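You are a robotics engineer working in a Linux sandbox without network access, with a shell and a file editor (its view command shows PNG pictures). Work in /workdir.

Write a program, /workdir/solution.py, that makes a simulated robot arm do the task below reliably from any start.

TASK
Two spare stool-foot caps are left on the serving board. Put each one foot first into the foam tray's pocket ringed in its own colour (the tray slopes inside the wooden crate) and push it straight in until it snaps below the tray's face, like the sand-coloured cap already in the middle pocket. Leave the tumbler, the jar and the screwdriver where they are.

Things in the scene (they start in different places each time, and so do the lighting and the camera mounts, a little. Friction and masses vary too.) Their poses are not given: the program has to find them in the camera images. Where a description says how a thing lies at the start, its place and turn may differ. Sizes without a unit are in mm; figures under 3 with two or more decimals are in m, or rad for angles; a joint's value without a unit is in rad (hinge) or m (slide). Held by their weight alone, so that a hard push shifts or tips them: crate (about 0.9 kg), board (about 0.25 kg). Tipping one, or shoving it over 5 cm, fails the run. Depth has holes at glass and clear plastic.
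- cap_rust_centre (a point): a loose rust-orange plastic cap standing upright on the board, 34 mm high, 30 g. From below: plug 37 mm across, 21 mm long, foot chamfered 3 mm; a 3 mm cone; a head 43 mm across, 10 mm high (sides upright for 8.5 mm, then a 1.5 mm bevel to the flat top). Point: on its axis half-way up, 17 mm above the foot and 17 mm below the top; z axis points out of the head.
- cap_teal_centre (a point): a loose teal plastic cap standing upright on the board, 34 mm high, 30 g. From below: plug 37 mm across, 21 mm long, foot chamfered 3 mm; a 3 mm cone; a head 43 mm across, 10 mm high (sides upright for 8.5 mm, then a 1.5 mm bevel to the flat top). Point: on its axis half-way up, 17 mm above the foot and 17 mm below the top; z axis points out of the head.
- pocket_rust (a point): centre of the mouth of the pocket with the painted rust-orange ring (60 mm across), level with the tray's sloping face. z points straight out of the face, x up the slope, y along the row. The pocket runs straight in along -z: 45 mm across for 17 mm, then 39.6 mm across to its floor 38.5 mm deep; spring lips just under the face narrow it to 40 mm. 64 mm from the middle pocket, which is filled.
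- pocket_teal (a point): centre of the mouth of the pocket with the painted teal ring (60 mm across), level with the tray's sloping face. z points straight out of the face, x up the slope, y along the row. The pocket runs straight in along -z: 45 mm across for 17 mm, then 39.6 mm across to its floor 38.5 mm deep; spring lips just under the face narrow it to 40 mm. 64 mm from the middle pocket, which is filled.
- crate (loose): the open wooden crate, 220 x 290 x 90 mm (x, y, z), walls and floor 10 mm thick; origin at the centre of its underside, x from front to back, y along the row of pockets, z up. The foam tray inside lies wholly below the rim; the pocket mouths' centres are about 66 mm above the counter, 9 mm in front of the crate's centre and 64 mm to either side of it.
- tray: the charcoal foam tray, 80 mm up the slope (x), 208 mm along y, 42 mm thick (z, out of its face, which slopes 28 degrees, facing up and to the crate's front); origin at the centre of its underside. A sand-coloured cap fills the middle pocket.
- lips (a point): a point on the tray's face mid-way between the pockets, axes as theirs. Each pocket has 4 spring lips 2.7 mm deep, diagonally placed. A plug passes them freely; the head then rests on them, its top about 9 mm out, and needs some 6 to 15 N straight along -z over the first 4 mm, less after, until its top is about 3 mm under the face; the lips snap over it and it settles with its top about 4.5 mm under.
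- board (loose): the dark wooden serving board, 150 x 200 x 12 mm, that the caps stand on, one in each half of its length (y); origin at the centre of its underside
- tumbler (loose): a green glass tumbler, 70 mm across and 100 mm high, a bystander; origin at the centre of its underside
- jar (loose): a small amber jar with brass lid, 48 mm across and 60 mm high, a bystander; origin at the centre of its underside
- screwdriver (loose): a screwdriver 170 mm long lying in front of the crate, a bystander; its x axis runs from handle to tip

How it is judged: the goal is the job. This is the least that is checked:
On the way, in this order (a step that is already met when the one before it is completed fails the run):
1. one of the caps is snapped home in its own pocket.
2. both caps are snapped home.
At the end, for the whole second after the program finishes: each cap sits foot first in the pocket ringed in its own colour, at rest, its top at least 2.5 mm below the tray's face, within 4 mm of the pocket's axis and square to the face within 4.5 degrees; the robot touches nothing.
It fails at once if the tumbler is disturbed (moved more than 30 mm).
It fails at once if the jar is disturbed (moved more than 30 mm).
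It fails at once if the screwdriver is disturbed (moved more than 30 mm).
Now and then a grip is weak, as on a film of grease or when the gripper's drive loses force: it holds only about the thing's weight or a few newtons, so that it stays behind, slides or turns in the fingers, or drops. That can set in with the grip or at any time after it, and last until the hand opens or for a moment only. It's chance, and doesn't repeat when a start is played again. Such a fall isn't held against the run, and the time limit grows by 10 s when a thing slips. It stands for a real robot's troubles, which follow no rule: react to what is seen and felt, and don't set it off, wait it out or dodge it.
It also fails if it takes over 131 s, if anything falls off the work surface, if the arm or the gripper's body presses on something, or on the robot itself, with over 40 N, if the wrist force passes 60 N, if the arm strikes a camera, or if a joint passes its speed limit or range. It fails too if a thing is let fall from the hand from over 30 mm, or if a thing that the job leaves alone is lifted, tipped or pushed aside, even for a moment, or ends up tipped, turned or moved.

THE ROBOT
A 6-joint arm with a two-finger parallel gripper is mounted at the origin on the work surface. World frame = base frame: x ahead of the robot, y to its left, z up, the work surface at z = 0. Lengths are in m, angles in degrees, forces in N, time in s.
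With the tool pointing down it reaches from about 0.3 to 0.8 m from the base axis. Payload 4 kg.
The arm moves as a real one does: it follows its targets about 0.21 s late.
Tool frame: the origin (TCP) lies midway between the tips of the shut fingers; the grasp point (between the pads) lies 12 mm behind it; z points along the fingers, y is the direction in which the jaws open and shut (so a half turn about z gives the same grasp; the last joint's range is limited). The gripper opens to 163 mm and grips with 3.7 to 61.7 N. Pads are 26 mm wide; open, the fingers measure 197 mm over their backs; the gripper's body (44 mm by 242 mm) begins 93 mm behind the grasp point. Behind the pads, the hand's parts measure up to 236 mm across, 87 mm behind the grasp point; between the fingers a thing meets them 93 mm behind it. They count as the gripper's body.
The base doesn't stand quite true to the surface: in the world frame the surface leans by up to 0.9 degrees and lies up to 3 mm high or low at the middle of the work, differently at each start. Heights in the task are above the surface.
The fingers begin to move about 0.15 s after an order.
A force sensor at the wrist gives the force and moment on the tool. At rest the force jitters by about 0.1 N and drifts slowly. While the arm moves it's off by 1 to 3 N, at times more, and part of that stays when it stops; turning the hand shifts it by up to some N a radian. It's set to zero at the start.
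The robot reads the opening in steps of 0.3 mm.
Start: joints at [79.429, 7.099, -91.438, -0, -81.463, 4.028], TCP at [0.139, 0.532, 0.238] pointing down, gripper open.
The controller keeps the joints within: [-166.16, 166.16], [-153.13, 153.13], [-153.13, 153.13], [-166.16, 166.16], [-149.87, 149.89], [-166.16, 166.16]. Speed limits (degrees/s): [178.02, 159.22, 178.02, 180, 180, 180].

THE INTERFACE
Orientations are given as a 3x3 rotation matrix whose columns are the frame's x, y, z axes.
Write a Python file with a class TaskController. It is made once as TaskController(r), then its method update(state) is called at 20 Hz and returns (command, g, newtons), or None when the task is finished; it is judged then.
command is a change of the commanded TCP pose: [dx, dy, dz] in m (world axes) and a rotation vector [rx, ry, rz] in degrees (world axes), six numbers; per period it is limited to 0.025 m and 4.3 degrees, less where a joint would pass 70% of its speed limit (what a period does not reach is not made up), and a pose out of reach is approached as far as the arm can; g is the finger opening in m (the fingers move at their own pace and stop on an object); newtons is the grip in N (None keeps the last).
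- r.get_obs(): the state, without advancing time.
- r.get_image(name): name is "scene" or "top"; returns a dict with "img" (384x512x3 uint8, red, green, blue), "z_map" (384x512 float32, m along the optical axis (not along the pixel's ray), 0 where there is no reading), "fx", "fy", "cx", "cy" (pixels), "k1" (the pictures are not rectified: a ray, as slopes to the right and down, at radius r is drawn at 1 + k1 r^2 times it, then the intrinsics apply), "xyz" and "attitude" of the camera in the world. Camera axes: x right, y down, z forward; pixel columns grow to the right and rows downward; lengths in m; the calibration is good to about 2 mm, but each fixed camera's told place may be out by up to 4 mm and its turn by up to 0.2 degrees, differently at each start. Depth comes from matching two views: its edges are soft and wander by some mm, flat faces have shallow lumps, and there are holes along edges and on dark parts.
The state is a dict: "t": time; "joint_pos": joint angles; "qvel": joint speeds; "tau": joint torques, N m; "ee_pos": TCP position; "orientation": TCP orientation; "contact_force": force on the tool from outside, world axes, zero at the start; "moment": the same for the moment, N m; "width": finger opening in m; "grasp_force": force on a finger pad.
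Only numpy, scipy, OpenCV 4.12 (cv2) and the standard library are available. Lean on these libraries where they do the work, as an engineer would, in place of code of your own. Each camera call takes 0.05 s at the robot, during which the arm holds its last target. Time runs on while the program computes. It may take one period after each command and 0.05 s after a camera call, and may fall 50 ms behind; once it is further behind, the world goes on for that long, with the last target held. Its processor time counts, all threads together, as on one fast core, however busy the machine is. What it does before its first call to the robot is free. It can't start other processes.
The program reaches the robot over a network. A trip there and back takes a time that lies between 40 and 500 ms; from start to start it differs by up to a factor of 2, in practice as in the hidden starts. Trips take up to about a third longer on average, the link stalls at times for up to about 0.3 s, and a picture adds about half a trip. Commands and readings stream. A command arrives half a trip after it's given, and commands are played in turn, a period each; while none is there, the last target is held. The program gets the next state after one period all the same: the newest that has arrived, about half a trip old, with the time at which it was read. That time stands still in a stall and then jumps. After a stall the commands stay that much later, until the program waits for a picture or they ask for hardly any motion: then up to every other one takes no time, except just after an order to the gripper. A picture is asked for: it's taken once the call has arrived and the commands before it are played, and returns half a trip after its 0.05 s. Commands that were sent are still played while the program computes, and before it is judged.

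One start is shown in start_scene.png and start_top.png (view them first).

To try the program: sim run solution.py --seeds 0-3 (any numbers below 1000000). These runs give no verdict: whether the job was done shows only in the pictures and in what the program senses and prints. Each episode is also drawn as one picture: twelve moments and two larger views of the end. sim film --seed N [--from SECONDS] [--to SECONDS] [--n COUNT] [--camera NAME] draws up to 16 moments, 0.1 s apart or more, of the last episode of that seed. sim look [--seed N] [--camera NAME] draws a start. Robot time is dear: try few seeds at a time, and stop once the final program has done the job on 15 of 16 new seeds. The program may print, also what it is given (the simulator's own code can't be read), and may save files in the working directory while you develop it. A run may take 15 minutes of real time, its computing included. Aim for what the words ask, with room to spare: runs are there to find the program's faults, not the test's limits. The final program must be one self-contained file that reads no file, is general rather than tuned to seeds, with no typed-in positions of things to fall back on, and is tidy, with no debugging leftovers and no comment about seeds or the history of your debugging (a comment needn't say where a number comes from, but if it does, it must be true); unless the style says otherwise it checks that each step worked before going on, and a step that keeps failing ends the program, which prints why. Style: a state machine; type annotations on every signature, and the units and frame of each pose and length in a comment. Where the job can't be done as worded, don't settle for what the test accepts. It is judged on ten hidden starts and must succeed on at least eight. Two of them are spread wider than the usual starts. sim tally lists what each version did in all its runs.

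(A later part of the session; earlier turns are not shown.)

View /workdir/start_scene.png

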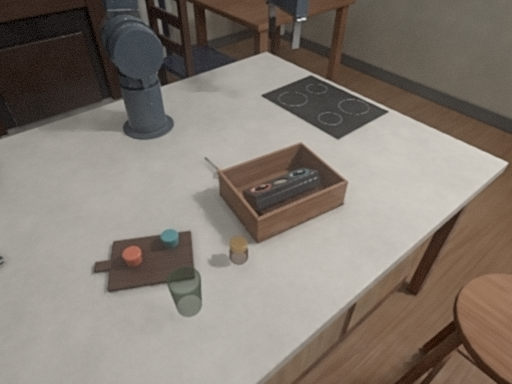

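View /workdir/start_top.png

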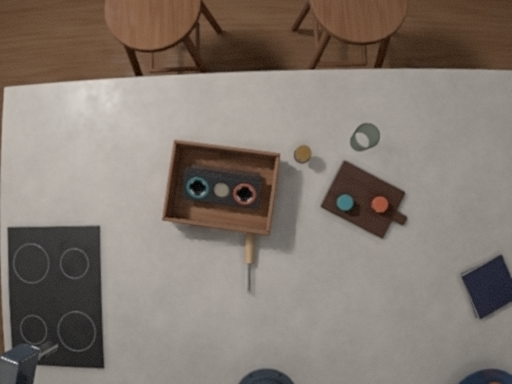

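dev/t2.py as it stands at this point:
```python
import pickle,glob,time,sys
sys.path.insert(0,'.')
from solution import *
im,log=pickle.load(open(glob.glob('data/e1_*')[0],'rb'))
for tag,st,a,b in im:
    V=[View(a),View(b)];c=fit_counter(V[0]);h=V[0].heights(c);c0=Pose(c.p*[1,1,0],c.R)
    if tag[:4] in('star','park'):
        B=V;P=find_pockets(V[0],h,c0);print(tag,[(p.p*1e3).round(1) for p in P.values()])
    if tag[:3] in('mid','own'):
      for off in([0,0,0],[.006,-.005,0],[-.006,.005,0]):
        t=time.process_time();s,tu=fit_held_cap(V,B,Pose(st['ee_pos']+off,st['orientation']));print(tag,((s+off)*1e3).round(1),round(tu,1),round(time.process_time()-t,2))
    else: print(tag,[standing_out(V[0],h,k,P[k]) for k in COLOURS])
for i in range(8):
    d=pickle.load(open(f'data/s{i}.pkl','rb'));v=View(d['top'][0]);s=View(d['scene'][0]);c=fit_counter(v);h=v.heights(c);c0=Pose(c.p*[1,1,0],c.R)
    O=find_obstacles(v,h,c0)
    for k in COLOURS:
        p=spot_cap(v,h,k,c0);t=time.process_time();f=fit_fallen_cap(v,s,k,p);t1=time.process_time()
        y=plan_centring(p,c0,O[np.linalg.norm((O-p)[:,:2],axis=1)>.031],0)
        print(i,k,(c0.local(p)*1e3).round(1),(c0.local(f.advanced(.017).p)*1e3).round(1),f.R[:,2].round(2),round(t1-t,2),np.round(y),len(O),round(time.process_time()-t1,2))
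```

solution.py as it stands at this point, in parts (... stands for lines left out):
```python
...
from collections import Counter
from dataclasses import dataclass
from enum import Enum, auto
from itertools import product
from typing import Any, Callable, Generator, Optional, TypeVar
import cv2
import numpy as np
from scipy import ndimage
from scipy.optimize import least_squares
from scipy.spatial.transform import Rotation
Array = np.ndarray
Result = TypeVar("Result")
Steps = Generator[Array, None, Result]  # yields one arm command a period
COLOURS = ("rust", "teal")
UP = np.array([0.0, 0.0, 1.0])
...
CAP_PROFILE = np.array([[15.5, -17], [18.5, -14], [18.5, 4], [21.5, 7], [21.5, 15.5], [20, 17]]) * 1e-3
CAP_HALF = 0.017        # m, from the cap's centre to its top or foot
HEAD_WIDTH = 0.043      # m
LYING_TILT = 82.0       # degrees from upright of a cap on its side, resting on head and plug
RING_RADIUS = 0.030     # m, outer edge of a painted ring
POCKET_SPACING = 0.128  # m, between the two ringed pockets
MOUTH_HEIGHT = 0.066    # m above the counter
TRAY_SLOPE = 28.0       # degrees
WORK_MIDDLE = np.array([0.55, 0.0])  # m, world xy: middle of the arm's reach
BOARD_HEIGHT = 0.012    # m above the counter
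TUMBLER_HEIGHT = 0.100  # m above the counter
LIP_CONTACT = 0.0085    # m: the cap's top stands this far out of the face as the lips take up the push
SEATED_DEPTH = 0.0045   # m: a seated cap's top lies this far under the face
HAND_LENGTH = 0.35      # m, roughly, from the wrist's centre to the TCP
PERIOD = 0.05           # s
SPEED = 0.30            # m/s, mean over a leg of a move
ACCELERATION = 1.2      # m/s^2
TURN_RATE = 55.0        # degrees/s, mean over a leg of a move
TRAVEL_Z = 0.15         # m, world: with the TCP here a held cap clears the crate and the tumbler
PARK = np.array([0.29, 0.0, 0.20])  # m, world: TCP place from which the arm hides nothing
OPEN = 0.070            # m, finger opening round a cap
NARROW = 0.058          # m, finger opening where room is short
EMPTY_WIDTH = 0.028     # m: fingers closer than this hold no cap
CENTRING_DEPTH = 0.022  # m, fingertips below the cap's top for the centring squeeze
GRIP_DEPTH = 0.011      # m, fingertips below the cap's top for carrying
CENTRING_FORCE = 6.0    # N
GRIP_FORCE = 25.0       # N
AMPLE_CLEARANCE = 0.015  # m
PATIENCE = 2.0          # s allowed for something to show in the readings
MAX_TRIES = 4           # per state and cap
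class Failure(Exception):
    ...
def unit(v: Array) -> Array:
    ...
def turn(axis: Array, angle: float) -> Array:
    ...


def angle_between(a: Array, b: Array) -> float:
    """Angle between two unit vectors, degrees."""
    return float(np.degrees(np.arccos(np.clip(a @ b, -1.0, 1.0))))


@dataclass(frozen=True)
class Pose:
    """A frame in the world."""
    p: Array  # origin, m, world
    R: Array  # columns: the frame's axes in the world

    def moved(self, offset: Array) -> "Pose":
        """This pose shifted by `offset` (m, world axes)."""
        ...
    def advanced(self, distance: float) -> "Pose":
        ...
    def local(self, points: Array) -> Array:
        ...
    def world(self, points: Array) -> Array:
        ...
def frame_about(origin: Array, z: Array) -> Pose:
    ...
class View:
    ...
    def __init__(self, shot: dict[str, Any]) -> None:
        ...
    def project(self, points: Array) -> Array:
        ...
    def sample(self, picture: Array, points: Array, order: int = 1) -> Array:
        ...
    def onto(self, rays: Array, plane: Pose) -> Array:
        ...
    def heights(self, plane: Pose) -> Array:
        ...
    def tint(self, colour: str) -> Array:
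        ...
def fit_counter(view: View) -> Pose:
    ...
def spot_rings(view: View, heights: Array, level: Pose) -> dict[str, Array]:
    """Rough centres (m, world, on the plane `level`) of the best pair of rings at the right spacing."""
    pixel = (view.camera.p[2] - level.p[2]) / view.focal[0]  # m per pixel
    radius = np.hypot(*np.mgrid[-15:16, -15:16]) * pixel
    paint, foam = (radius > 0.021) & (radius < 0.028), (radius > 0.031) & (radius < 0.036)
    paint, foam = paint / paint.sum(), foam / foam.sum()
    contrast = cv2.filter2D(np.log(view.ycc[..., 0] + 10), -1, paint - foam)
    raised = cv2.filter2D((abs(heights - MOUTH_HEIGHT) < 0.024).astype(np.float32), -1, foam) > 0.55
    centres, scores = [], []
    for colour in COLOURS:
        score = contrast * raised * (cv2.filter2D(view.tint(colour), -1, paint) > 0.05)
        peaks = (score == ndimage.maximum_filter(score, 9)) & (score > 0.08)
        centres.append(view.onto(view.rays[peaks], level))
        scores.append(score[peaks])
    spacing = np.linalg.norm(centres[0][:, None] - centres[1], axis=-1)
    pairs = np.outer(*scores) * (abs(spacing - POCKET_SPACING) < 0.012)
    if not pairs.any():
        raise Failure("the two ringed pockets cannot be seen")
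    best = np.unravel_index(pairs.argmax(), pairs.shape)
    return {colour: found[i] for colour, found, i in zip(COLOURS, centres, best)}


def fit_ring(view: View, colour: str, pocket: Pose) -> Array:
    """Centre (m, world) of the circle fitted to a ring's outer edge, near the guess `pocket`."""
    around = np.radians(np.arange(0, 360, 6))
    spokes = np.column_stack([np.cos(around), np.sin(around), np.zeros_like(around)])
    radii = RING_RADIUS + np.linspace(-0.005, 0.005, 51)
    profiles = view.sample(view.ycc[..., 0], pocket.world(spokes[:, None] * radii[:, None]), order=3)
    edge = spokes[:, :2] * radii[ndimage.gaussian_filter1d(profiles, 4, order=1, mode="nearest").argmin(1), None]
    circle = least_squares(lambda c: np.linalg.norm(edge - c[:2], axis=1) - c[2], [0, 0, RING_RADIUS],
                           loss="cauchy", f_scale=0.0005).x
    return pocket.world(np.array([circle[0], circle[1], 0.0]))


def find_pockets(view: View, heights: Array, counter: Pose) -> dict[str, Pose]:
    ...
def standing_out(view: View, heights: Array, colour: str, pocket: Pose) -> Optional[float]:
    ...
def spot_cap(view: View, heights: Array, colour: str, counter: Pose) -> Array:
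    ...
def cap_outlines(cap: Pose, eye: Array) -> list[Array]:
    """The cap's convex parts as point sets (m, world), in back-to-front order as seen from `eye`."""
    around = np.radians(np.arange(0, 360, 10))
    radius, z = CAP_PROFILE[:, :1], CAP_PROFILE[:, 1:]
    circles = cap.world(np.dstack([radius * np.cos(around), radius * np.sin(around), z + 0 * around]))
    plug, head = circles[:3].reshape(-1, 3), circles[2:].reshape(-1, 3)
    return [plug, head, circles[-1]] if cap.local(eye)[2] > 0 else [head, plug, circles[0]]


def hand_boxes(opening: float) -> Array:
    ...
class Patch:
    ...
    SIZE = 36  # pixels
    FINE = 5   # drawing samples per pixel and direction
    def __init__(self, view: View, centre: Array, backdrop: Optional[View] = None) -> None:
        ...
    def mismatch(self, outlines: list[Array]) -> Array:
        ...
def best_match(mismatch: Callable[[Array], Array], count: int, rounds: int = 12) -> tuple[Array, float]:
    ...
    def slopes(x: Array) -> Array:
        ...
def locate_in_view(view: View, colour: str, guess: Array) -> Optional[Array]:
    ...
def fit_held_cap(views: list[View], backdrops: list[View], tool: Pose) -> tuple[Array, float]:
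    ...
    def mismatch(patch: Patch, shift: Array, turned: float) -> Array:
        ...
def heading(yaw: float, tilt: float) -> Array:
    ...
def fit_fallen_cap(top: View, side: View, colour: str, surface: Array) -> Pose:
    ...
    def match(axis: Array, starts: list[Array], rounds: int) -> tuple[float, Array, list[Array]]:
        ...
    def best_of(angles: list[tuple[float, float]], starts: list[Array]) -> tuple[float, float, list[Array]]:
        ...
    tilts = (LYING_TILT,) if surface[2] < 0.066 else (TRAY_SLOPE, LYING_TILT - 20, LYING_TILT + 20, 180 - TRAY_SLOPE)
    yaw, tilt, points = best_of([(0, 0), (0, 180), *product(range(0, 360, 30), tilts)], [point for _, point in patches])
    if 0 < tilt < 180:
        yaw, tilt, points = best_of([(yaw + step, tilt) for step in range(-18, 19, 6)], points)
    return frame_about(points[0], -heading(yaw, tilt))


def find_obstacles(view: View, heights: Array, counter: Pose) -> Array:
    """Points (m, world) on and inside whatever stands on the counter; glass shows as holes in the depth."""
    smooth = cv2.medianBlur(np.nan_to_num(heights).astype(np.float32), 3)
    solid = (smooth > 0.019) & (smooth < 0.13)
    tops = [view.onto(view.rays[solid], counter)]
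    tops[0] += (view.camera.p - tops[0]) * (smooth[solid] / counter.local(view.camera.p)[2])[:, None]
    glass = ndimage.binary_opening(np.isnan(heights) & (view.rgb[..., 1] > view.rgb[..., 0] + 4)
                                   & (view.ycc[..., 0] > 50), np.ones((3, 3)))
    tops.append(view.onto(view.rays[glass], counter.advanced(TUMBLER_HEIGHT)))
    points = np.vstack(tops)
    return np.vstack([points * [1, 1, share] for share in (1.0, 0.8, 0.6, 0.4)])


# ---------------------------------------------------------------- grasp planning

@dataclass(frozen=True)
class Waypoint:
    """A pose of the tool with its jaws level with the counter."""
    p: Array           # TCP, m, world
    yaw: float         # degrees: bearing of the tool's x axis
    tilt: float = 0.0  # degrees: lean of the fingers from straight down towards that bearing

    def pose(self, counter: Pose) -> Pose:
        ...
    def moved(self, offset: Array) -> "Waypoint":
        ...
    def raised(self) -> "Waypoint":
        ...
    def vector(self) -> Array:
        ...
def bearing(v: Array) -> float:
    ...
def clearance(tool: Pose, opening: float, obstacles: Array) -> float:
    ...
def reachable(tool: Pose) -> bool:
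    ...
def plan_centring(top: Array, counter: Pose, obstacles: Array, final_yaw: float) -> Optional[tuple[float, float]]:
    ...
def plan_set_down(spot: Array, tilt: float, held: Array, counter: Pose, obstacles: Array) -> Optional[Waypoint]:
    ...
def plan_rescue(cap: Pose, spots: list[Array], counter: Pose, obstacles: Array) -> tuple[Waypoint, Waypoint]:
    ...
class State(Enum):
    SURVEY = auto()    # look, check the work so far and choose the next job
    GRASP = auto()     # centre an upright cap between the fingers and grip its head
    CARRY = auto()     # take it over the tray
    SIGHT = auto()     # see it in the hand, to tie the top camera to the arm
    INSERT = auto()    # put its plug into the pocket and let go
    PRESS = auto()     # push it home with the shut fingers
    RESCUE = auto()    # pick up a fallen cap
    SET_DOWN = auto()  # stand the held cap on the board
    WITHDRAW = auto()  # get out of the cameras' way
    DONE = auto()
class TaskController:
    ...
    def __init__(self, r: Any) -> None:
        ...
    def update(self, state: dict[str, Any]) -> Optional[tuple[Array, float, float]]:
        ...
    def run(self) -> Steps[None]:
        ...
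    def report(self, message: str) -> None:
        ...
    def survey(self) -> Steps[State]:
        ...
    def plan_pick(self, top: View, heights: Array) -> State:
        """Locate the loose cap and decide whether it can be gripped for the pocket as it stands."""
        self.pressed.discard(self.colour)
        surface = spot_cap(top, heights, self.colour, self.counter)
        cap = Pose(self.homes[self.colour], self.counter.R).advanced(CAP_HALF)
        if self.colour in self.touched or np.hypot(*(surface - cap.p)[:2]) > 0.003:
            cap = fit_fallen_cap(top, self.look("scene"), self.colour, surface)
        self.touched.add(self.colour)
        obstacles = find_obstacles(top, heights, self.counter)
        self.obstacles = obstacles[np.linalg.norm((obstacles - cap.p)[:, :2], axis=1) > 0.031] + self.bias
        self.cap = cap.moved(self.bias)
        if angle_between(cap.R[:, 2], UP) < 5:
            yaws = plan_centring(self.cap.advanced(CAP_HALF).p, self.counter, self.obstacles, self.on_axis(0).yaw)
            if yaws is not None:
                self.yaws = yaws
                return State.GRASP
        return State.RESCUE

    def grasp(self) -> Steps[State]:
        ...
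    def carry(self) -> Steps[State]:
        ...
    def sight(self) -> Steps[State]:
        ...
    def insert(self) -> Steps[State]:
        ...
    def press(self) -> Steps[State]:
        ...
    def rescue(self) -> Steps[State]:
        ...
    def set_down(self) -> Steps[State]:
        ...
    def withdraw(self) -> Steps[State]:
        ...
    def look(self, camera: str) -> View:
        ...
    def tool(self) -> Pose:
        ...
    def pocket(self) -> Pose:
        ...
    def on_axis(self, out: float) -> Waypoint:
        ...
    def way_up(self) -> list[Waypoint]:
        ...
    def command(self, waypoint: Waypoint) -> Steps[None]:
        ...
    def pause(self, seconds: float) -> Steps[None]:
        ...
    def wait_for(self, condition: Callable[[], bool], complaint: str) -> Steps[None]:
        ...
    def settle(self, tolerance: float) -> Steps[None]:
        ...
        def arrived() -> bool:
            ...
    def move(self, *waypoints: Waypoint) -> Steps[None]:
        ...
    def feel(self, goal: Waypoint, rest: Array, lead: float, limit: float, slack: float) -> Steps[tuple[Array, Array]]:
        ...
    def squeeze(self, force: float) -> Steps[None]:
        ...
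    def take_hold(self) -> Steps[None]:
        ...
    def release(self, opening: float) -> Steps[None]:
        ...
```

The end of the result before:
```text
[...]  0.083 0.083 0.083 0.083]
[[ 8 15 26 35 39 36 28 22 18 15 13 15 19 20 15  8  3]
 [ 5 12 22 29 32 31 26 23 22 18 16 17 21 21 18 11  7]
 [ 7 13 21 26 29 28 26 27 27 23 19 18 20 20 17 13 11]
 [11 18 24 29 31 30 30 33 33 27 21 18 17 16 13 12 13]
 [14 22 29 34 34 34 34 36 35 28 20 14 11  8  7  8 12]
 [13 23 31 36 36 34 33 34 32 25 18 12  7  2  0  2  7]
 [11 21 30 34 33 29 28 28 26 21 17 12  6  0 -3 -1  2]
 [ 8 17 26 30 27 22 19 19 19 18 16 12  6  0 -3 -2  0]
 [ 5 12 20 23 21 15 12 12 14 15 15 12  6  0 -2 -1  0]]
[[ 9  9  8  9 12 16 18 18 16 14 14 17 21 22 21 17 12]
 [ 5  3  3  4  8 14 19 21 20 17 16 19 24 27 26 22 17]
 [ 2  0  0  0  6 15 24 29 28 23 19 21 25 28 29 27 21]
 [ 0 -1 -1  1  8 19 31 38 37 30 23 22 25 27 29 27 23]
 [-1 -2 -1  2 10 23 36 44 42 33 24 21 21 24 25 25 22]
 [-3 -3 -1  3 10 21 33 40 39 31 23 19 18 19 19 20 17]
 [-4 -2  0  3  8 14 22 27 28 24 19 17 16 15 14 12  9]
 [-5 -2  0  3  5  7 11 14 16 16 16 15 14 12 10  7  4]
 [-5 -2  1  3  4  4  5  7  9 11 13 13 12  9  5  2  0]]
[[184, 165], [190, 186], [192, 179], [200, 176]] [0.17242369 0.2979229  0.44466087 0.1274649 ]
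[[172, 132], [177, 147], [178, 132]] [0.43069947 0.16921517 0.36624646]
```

```bash
cd /workdir; python3 - <<'E'
s=open('solution.py').read()
a=s.index('    pixel = (view.camera.p[2]'); b=s.index('    if not pairs.any()')
s=s[:a]+'''    raised = cv2.blur((abs(heights - MOUTH_HEIGHT) < 0.024).astype(np.float32), (25, 25)) > 0.5
    brightness = np.log(view.ycc[..., 0] + 10)
    centres, scores = [], []
    for colour in COLOURS:
        likely = raised & (cv2.blur(view.tint(colour), (17, 17)) > 0.04)
        points = view.onto(view.rays[likely], level)
        paint, foam = (view.sample(brightness, points[:, None] + radius * spokes(24)) for radius in (0.025, 0.032))
        score = np.clip(paint - foam, -0.3, 0.3).mean(1)
        best = np.argsort(score)[-200:]
        centres.append(points[best])
        scores.append(score[best] * (score[best] > 0.08))
    spacing = np.linalg.norm(centres[0][:, None] - centres[1], axis=-1)
    pairs = np.outer(*scores) * (abs(spacing - POCKET_SPACING) < 0.004)
'''+s[b:]
s=s.replace('''@dataclass(frozen=True)
class Pose:''','''def spokes(count: int) -> Array:
    """Unit vectors spread evenly round the xy plane."""
    around = np.linspace(0, 2 * np.pi, count, endpoint=False)
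    return np.column_stack([np.cos(around), np.sin(around), np.zeros(count)])


@dataclass(frozen=True)
class Pose:''')
s=s.replace('''    around = np.radians(np.arange(0, 360, 6))
    spokes = np.column_stack([np.cos(around), np.sin(around), np.zeros_like(around)])
''','''    outward = spokes(60)
''').replace('pocket.world(spokes[:, None]','pocket.world(outward[:, None]').replace('edge = spokes[:, :2]','edge = outward[:, :2]')
a=s.index('    around = np.radians(np.arange(0, 360, 10))'); b=s.index('    plug, head = circles')
s=s[:a]+'''    circles = cap.world(CAP_PROFILE[:, :1, None] * spokes(36) + CAP_PROFILE[:, 1:, None] * UP)
'''+s[b:]
a=s.index('def find_obstacles'); b=s.index('# ---------------------------------------------------------------- grasp')
s=s[:a]+'''def find_obstacles(view: View, heights: Array, counter: Pose, cap: Array) -> Array:
    """Points (m, world) on and inside whatever stands on the counter, except the cap centred at `cap`."""
    smooth = cv2.medianBlur(np.nan_to_num(heights).astype(np.float32), 3)
    glass = ndimage.binary_opening(np.isnan(heights) & (view.ycc[..., 0] > 45), np.ones((4, 4)))
    smooth[glass] = TUMBLER_HEIGHT
    solid = (smooth > 0.019) & (smooth < 0.13)
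    points = view.onto(view.rays[solid], counter)
    points += (view.camera.p - points) * (smooth[solid] / counter.local(view.camera.p)[2])[:, None]
    # The depth smears the cap's edge outwards, but no higher than the cap itself.
    own = np.linalg.norm((points - cap)[:, :2], axis=1) < np.where(points[:, 2] < cap[2] + 0.024, 0.040, 0.024)
    return np.vstack([points[~own] * [1, 1, share] for share in (1.0, 0.8, 0.6, 0.4)])


'''+s[b:]
a=s.index('        obstacles = find_obstacles(top'); b=s.index('        self.cap = cap.moved')
s=s[:a]+'        self.obstacles = find_obstacles(top, heights, self.counter, cap.p) + self.bias\n'+s[b:]
s=s.replace("np.hypot(*(surface - cap.p)[:2]) > 0.003","np.hypot(*(surface - cap.p)[:2]) > 0.004")
open('solution.py','w').write(s)
E
sed -i 's/    O=find_obstacles(v,h,c0)/    print([(p.p*1e3).round(1) for p in find_pockets(v,h,c0).values()])/; s/y=plan_centring.*/O=find_obstacles(v,h,c0,p-UP*.017);y=plan_centring(p,c0,O,0)/' dev/t2.py
OMP_NUM_THREADS=1 python3 dev/t2.py | tail -24
cat > dev/t4.py <<'E'
import pickle,sys,glob
sys.path.insert(0,'.')
from solution import *
T=[]
for f in sys.argv[1:]:
    im,log=pickle.load(open(f,'rb'));row=[]
    for tag,col,cam,st,d,b in im:
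        v=View(d)
        if tag=='survey' and cam=='top':
            c=fit_counter(v);h=v.heights(c);c0=Pose(c.p*[1,1,0],c.R);P=find_pockets(v,h,c0)
            print(f,st['t'],[(p.p*1e3).round(1)[:2].tolist() for p in P.values()],round(np.linalg.norm(P['rust'].p-P['teal'].p)*1e3,1),[(o:=standing_out(v,h,k,P[k])) and round(o*1e3,1) for k in COLOURS])
        if tag=='sight' and len(row)<4:
            row.append(cv2.resize(cv2.getRectSubPix(d['img'],(49,49),tuple(v.project(st['ee_pos']).round()))[...,::-1],None,fx=8,fy=8,interpolation=cv2.INTER_CUBIC))
    if len(row)==4:T.append(np.hstack(row))
cv2.imwrite('dev/a.png',np.vstack(T))
E
python3 dev/t4.py data/r_*
```

View /workdir/dev/a.png

```text
[array([587.5, 189.3,  67.9]), array([630.3, 310.3,  69.1])]
0 rust [  46.4 -162.9   45.8] [  47.1 -163.4   46. ] [-0. -0.  1.] 0.24 [90. -0.] 35056 0.03
0 teal [  44.9 -282.2   44.7] [  45.7 -283.5   45.2] [-0. -0.  1.] 0.22 [-85.   5.] 35024 0.04
[array([627.2, 148.8,  65.4]), array([587.4, 269.9,  66.4])]
1 rust [ -77.6 -205.9   44.9] [ -78.8 -206.6   45.2] [-0. -0.  1.] 0.23 [-84.   6.] 35204 0.03
1 teal [  -9.8 -130.9   45.6] [  -9.9 -131.5   45.7] [-0. -0.  1.] 0.24 [-89.   1.] 35160 0.03
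[array([608. , 172.6,  68.2]), array([616.2, 300.6,  69.7])]
2 rust [  62.2 -307.5   43.8] [  63.6 -312.3   44.5] [-0. -0.  1.] 0.24 [93.  3.] 33524 0.03
2 teal [  -9.2 -356.1   44.2] [  -8.9 -358.8   45. ] [-0. -0.  1.] 0.23 [ 72. -18.] 33324 0.03
[array([641.6, 134.8,  67.7]), array([634. , 262.4,  67.9])]
3 rust [-164.  -190.6   44.8] [-164.7 -192.4   45.2] [-0. -0.  1.] 0.23 [-86.   4.] 38360 0.03
3 teal [-206.5 -281.6   44.6] [-209.8 -286.8   11.2] [-0. -0. -1.] 0.23 [-84.   6.] 38328 0.04
[array([601.5, 158.1,  65. ]), array([638.9, 280.3,  64.3])]
4 rust [ 2.000e-01 -3.362e+02  4.490e+01] [   0.5 -338.8   45.6] [-0. -0.  1.] 0.23 [-106.  -16.] 33160 0.04
4 teal [ -34.8 -269.4   46.7] [ -48.3 -264.8   32.4] [-0.86  0.5   0.14] 0.32 [-103.  -13.] 33180 0.03
[array([562.3,  56.6,  66.8]), array([581.9, 182.6,  68.5])]
5 rust [-146.3 -307.9   45.5] [-147.5 -310.4   46.1] [-0. -0.  1.] 0.23 [83. -7.] 35300 0.04
5 teal [-203.2 -354.    45.7] [-203.8 -356.    46.7] [-0. -0.  1.] 0.24 [ 74. -16.] 35164 0.04
[array([541.6, 189.1,  66.1]), array([552.4, 316.6,  65.9])]
6 rust [  -3.7 -180.9   48.5] [  -3.5 -181.7   48.7] [-0. -0.  1.] 0.23 [87. -3.] 31964 0.03
6 teal [  -2.7 -295.9   46.5] [  -2.7 -296.9   47. ] [-0. -0.  1.] 0.22 [-88.   2.] 32088 0.03
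[array([473.2, 226.4,  68.1]), array([497. , 351.8,  69.9])]
7 rust [ -19.7 -338.5   44.8] [ -19.2 -340.6   45.5] [-0. -0.  1.] 0.22 [87. -3.] 32396 0.03
7 teal [ -22.6 -235.1   46.7] [ -21.6 -240.5   13.1] [-0. -0. -1.] 0.22 [-84.   6.] 32472 0.03
data/r_479264.pkl 0.0 [[473.2, 226.4], [497.0, 351.8]] 127.6 [None, None]
data/r_479264.pkl 29.8 [[473.3, 226.3], [497.3, 352.1]] 128.0 [-5.2, None]
data/r_479264.pkl 57.0417 [[473.7, 226.6], [498.0, 352.5]] 128.3 [-3.7, -4.0]
data/r_499735.pkl 0.0 [[562.3, 56.6], [581.9, 182.6]] 127.6 [None, None]
data/r_499735.pkl 34.4167 [[563.1, 56.5], [582.2, 182.3]] 127.2 [-4.8, None]
data/r_499735.pkl 69.1667 [[564.3, 55.6], [584.8, 181.7]] 127.7 [-4.2, -4.2]
data/r_505827.pkl 0.0 [[587.5, 189.3], [630.3, 310.3]] 128.3 [None, None]
data/r_505827.pkl 30.775 [[587.7, 189.1], [630.3, 310.4]] 128.5 [-6.4, None]
data/r_505827.pkl 60.1417 [[587.9, 189.2], [630.3, 310.4]] 128.5 [-6.1, -5.0]
data/r_505827.pkl 60.95 [[587.7, 189.3], [630.5, 310.4]] 128.5 [-5.4, -4.8]
data/r_505827.pkl 61.6667 [[587.8, 189.2], [630.3, 310.2]] 128.3 [-6.8, -5.0]
data/r_505827.pkl 62.4833 [[587.8, 189.2], [630.5, 310.4]] 128.5 [-5.9, -5.1]
data/r_540513.pkl 0.0 [[541.6, 189.1], [552.4, 316.6]] 128.0 [None, None]
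data/r_540513.pkl 31.5417 [[541.7, 189.2], [552.9, 316.9]] 128.2 [-3.7, None]
data/r_540513.pkl 61.0 [[542.3, 189.1], [553.5, 317.0]] 128.4 [-4.0, -5.4]
```

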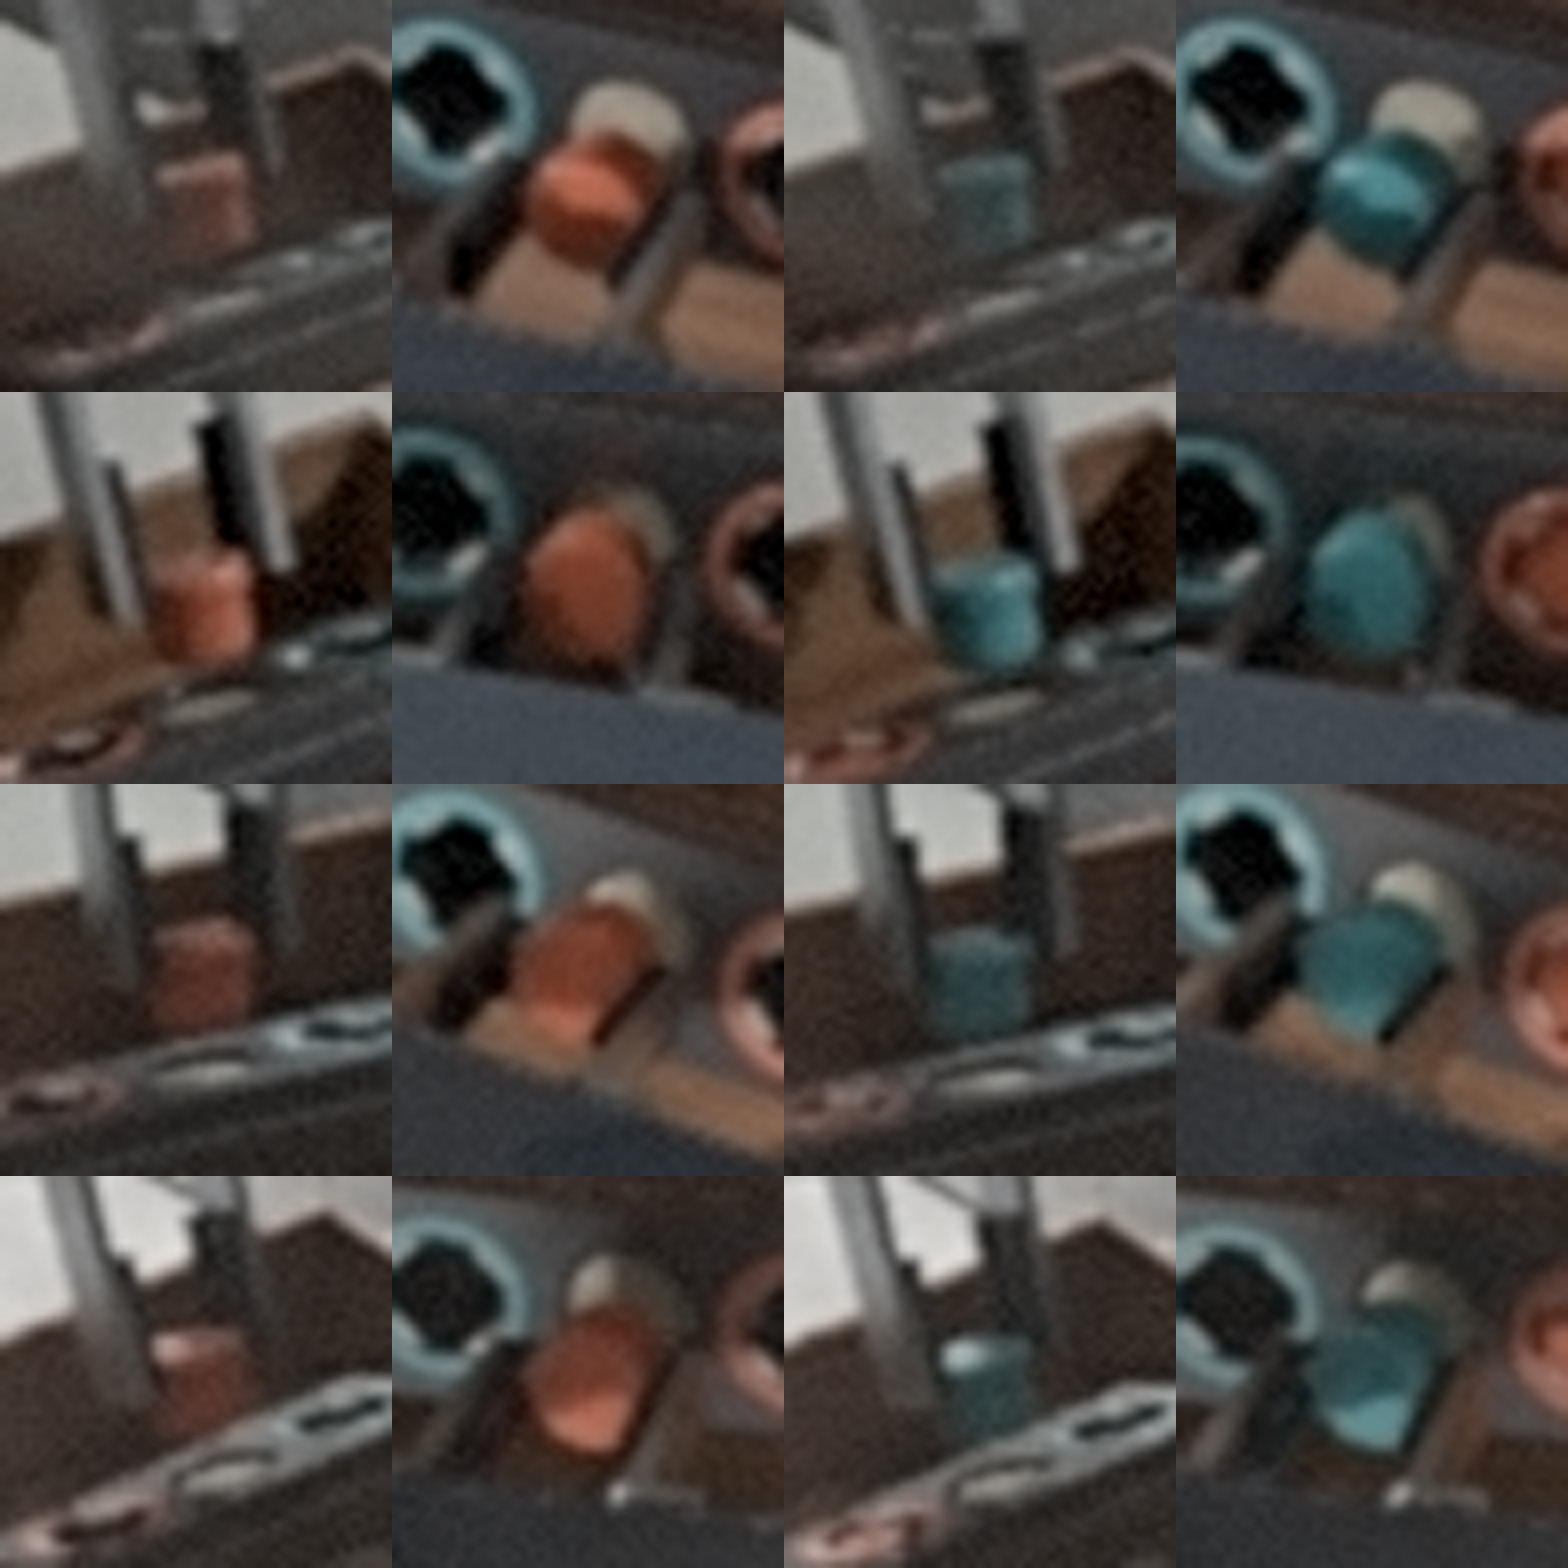

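```bash
cd /workdir; cat > dev/drop.py <<'E'

_B2=TaskController
class TaskController(_B2):
    def inject(s,o):
        if s.tag=='carry' and s.vis['carry']==1:
            s.k=getattr(s,'k',0)+1
            k0=TIMES[int(s.im[0][4]['xyz'][0]*1e6)%len(TIMES)]
            if s.k==k0:print('DROP',k0)
            if k0<=s.k<k0+7: return o[0],.05,o[2]
        return o
E
(cat solution.py dev/logtail.py dev/drop.py; echo "TIMES=[18,24,30,36]") > dev/rund.py; sim run dev/rund.py --seeds 10-13
```

```text
seed 10: ran (39.11 s, 0.77 s of it while the program computed)
  peaks (forces smoothed over 0.04 s; joint_speed as a share of its limit): {'wrist_N': 47.6, 'joint_speed': 0.48}
  printed:
    [survey 0.0] [grasp 0.0] [carry 10.1] DROP 24
      12.3 s  CARRY failed: the cap slipped out of the fingers
    [withdraw 12.3] [survey 13.6] [rescue 14.0]   14.0 s  fetching the rust cap, which lies 180 degrees from upright
    [set_down 20.6]   26.4 s  SET_DOWN failed: the arm fell short of its target
    [set_down 26.4]   30.2 s  SET_DOWN failed: the arm fell short of its target
    [set_down 30.2]   33.9 s  SET_DOWN failed: the arm fell short of its target
    [set_down 33.9]   37.5 s  SET_DOWN failed: the arm fell short of its target
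      37.5 s  giving up: SET_DOWN failed 4 times
    data/r_538737.pkl
seed 11: ran (23.72 s, 2.9 s of it while the program computed)
  peaks (forces smoothed over 0.04 s; joint_speed as a share of its limit): {'wrist_N': 1.86, 'joint_speed': 0.43}
  printed:
    [survey 0.0] [grasp 0.0] [carry 10.7] DROP 18
      12.6 s  CARRY failed: the cap slipped out of the fingers
    [withdraw 12.6] [survey 13.9] [rescue 14.3]   14.3 s  fetching the rust cap, which lies 62 degrees from upright
      14.3 s  RESCUE failed: the fingers cannot get round the fallen cap
    [withdraw 14.3] [survey 16.2] [rescue 16.2]   16.2 s  fetching the rust cap, which lies 28 degrees from upright
      16.2 s  RESCUE failed: the fingers cannot get round the fallen cap
    [withdraw 16.2] [survey 18.0]   18.0 s  SURVEY failed: the rust cap cannot be seen
    [withdraw 18.0] [survey 18.7] [rescue 18.7]   18.7 s  fetching the rust cap, which lies 62 degrees from upright
      18.7 s  RESCUE failed: the fingers cannot get round the fallen cap
    [withdraw 18.7] [survey 20.5] [rescue 20.5]   20.5 s  fetching the rust cap, which lies 62 degrees from upright
      20.5 s  RESCUE failed: the fingers cannot get round the fallen cap
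      20.5 s  giving up: RESCUE failed 4 times
    data/r_490292.pkl
seed 12: ran (40.73 s, 1.44 s of it while the program computed)
  peaks (forces smoothed over 0.04 s; joint_speed as a share of its limit): {'wrist_N': 50.23, 'joint_speed': 0.58}
  printed:
    [survey 0.0] [grasp 0.0] [carry 10.7] DROP 30
      13.3 s  CARRY failed: the cap slipped out of the fingers
    [withdraw 13.3] [survey 15.0] [rescue 15.4]   15.4 s  fetching the rust cap, which lies 180 degrees from upright
    [set_down 23.4]   27.7 s  SET_DOWN failed: the arm fell short of its target
    [set_down 27.7]   31.5 s  SET_DOWN failed: the arm fell short of its target
    [set_down 31.5]   35.2 s  SET_DOWN failed: the arm fell short of its target
    [set_down 35.2]   39.0 s  SET_DOWN failed: the arm fell short of its target
      39.0 s  giving up: SET_DOWN failed 4 times
    data/r_498046.pkl
seed 13: ran (25.83 s, 4.07 s of it while the program computed)
  peaks (forces smoothed over 0.04 s; joint_speed as a share of its limit): {'wrist_N': 1.32, 'joint_speed': 0.44}
  printed:
    [survey 0.0] [grasp 0.0] [carry 10.4] DROP 36
      13.2 s  CARRY failed: the cap slipped out of the fingers
    [withdraw 13.2] [survey 14.8] [rescue 15.3]   15.3 s  fetching the rust cap, which lies 180 degrees from upright
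      15.3 s  RESCUE failed: the fingers cannot get round the fallen cap
    [withdraw 15.3] [survey 17.5] [rescue 17.5]   17.5 s  fetching the rust cap, which lies 180 degrees from upright
      17.5 s  RESCUE failed: the fingers cannot get round the fallen cap
    [withdraw 17.5] [survey 19.8] [rescue 19.8]   19.8 s  fetching the rust cap, which lies 180 degrees from upright
      19.8 s  RESCUE failed: the fingers cannot get round the fallen cap
    [withdraw 19.8] [survey 22.1] [rescue 22.1]   22.1 s  fetching the rust cap, which lies 180 degrees from upright
      22.1 s  RESCUE failed: the fingers cannot get round the fallen cap
      22.1 s  giving up: RESCUE failed 4 times
    data/r_534515.pkl
seed 10 drawn, picture: /workdir/pics/film_18_10.png
seed 11 drawn, picture: /workdir/pics/film_18_11.png
seed 12 drawn, picture: /workdir/pics/film_18_12.png
seed 13 drawn, picture: /workdir/pics/film_18_13.png
4 run
```

```bash
cd /workdir; cat > dev/v5.py <<'E'
import pickle,sys
sys.path.insert(0,'.')
from solution import *
T=[]
for f in sys.argv[1:]:
    im,log=pickle.load(open(f'data/r_{f}.pkl','rb'))
    T.append(cv2.resize(np.hstack([im[k][4]['img'][90:340,40:480,::-1] for k in(2,3)]),None,fx=2,fy=2,interpolation=cv2.INTER_CUBIC))
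    print(f,log[-1][2]['joint_pos'].round(),log[-1][2]['ee_pos'].round(3),log[-1][3].round(3),log[-1][2]['contact_force'].round(),log[-1][2]['moment'].round(1),log[-1][2]['orientation'][:,2].round(2),log[-1][2]['width'])
cv2.imwrite('dev/a.png',np.vstack(T))
E
python3 dev/v5.py 538737 490292 498046 534515
```

View /workdir/dev/a.png

View /workdir/pics/film_18_10.png

```text
538737 [  -9.   18. -123.  -58.  -57.  129.] [ 0.429 -0.329  0.039] [ 0.428 -0.329  0.035] [-1.  2. 28.] [-3.   0.9 -0.6] [-0.1 -0.7 -0.7] 0.040836
490292 [   8.  -38. -132.   -0.  -85.    8.] [0.29  0.    0.201] [0.29 0.   0.2 ] [-1.  1.  1.] [-0. -0.  0.] [ 0.01 -0.   -1.  ] 0.000332
498046 [  -7.   13. -110.   -0.  -56.  -70.] [ 0.504 -0.101  0.028] [ 0.503 -0.102  0.023] [-9.  2. 33.] [ 0.2  1.9 -0. ] [ 0.01 -0.   -1.  ] 0.041832
534515 [   7.  -37. -132.    0.  -85.    7.] [0.29  0.    0.201] [0.29 0.   0.2 ] [ 2.  2. -0.] [-0.  -0.  -0.1] [-0.01  0.   -1.  ] 0.000332
```

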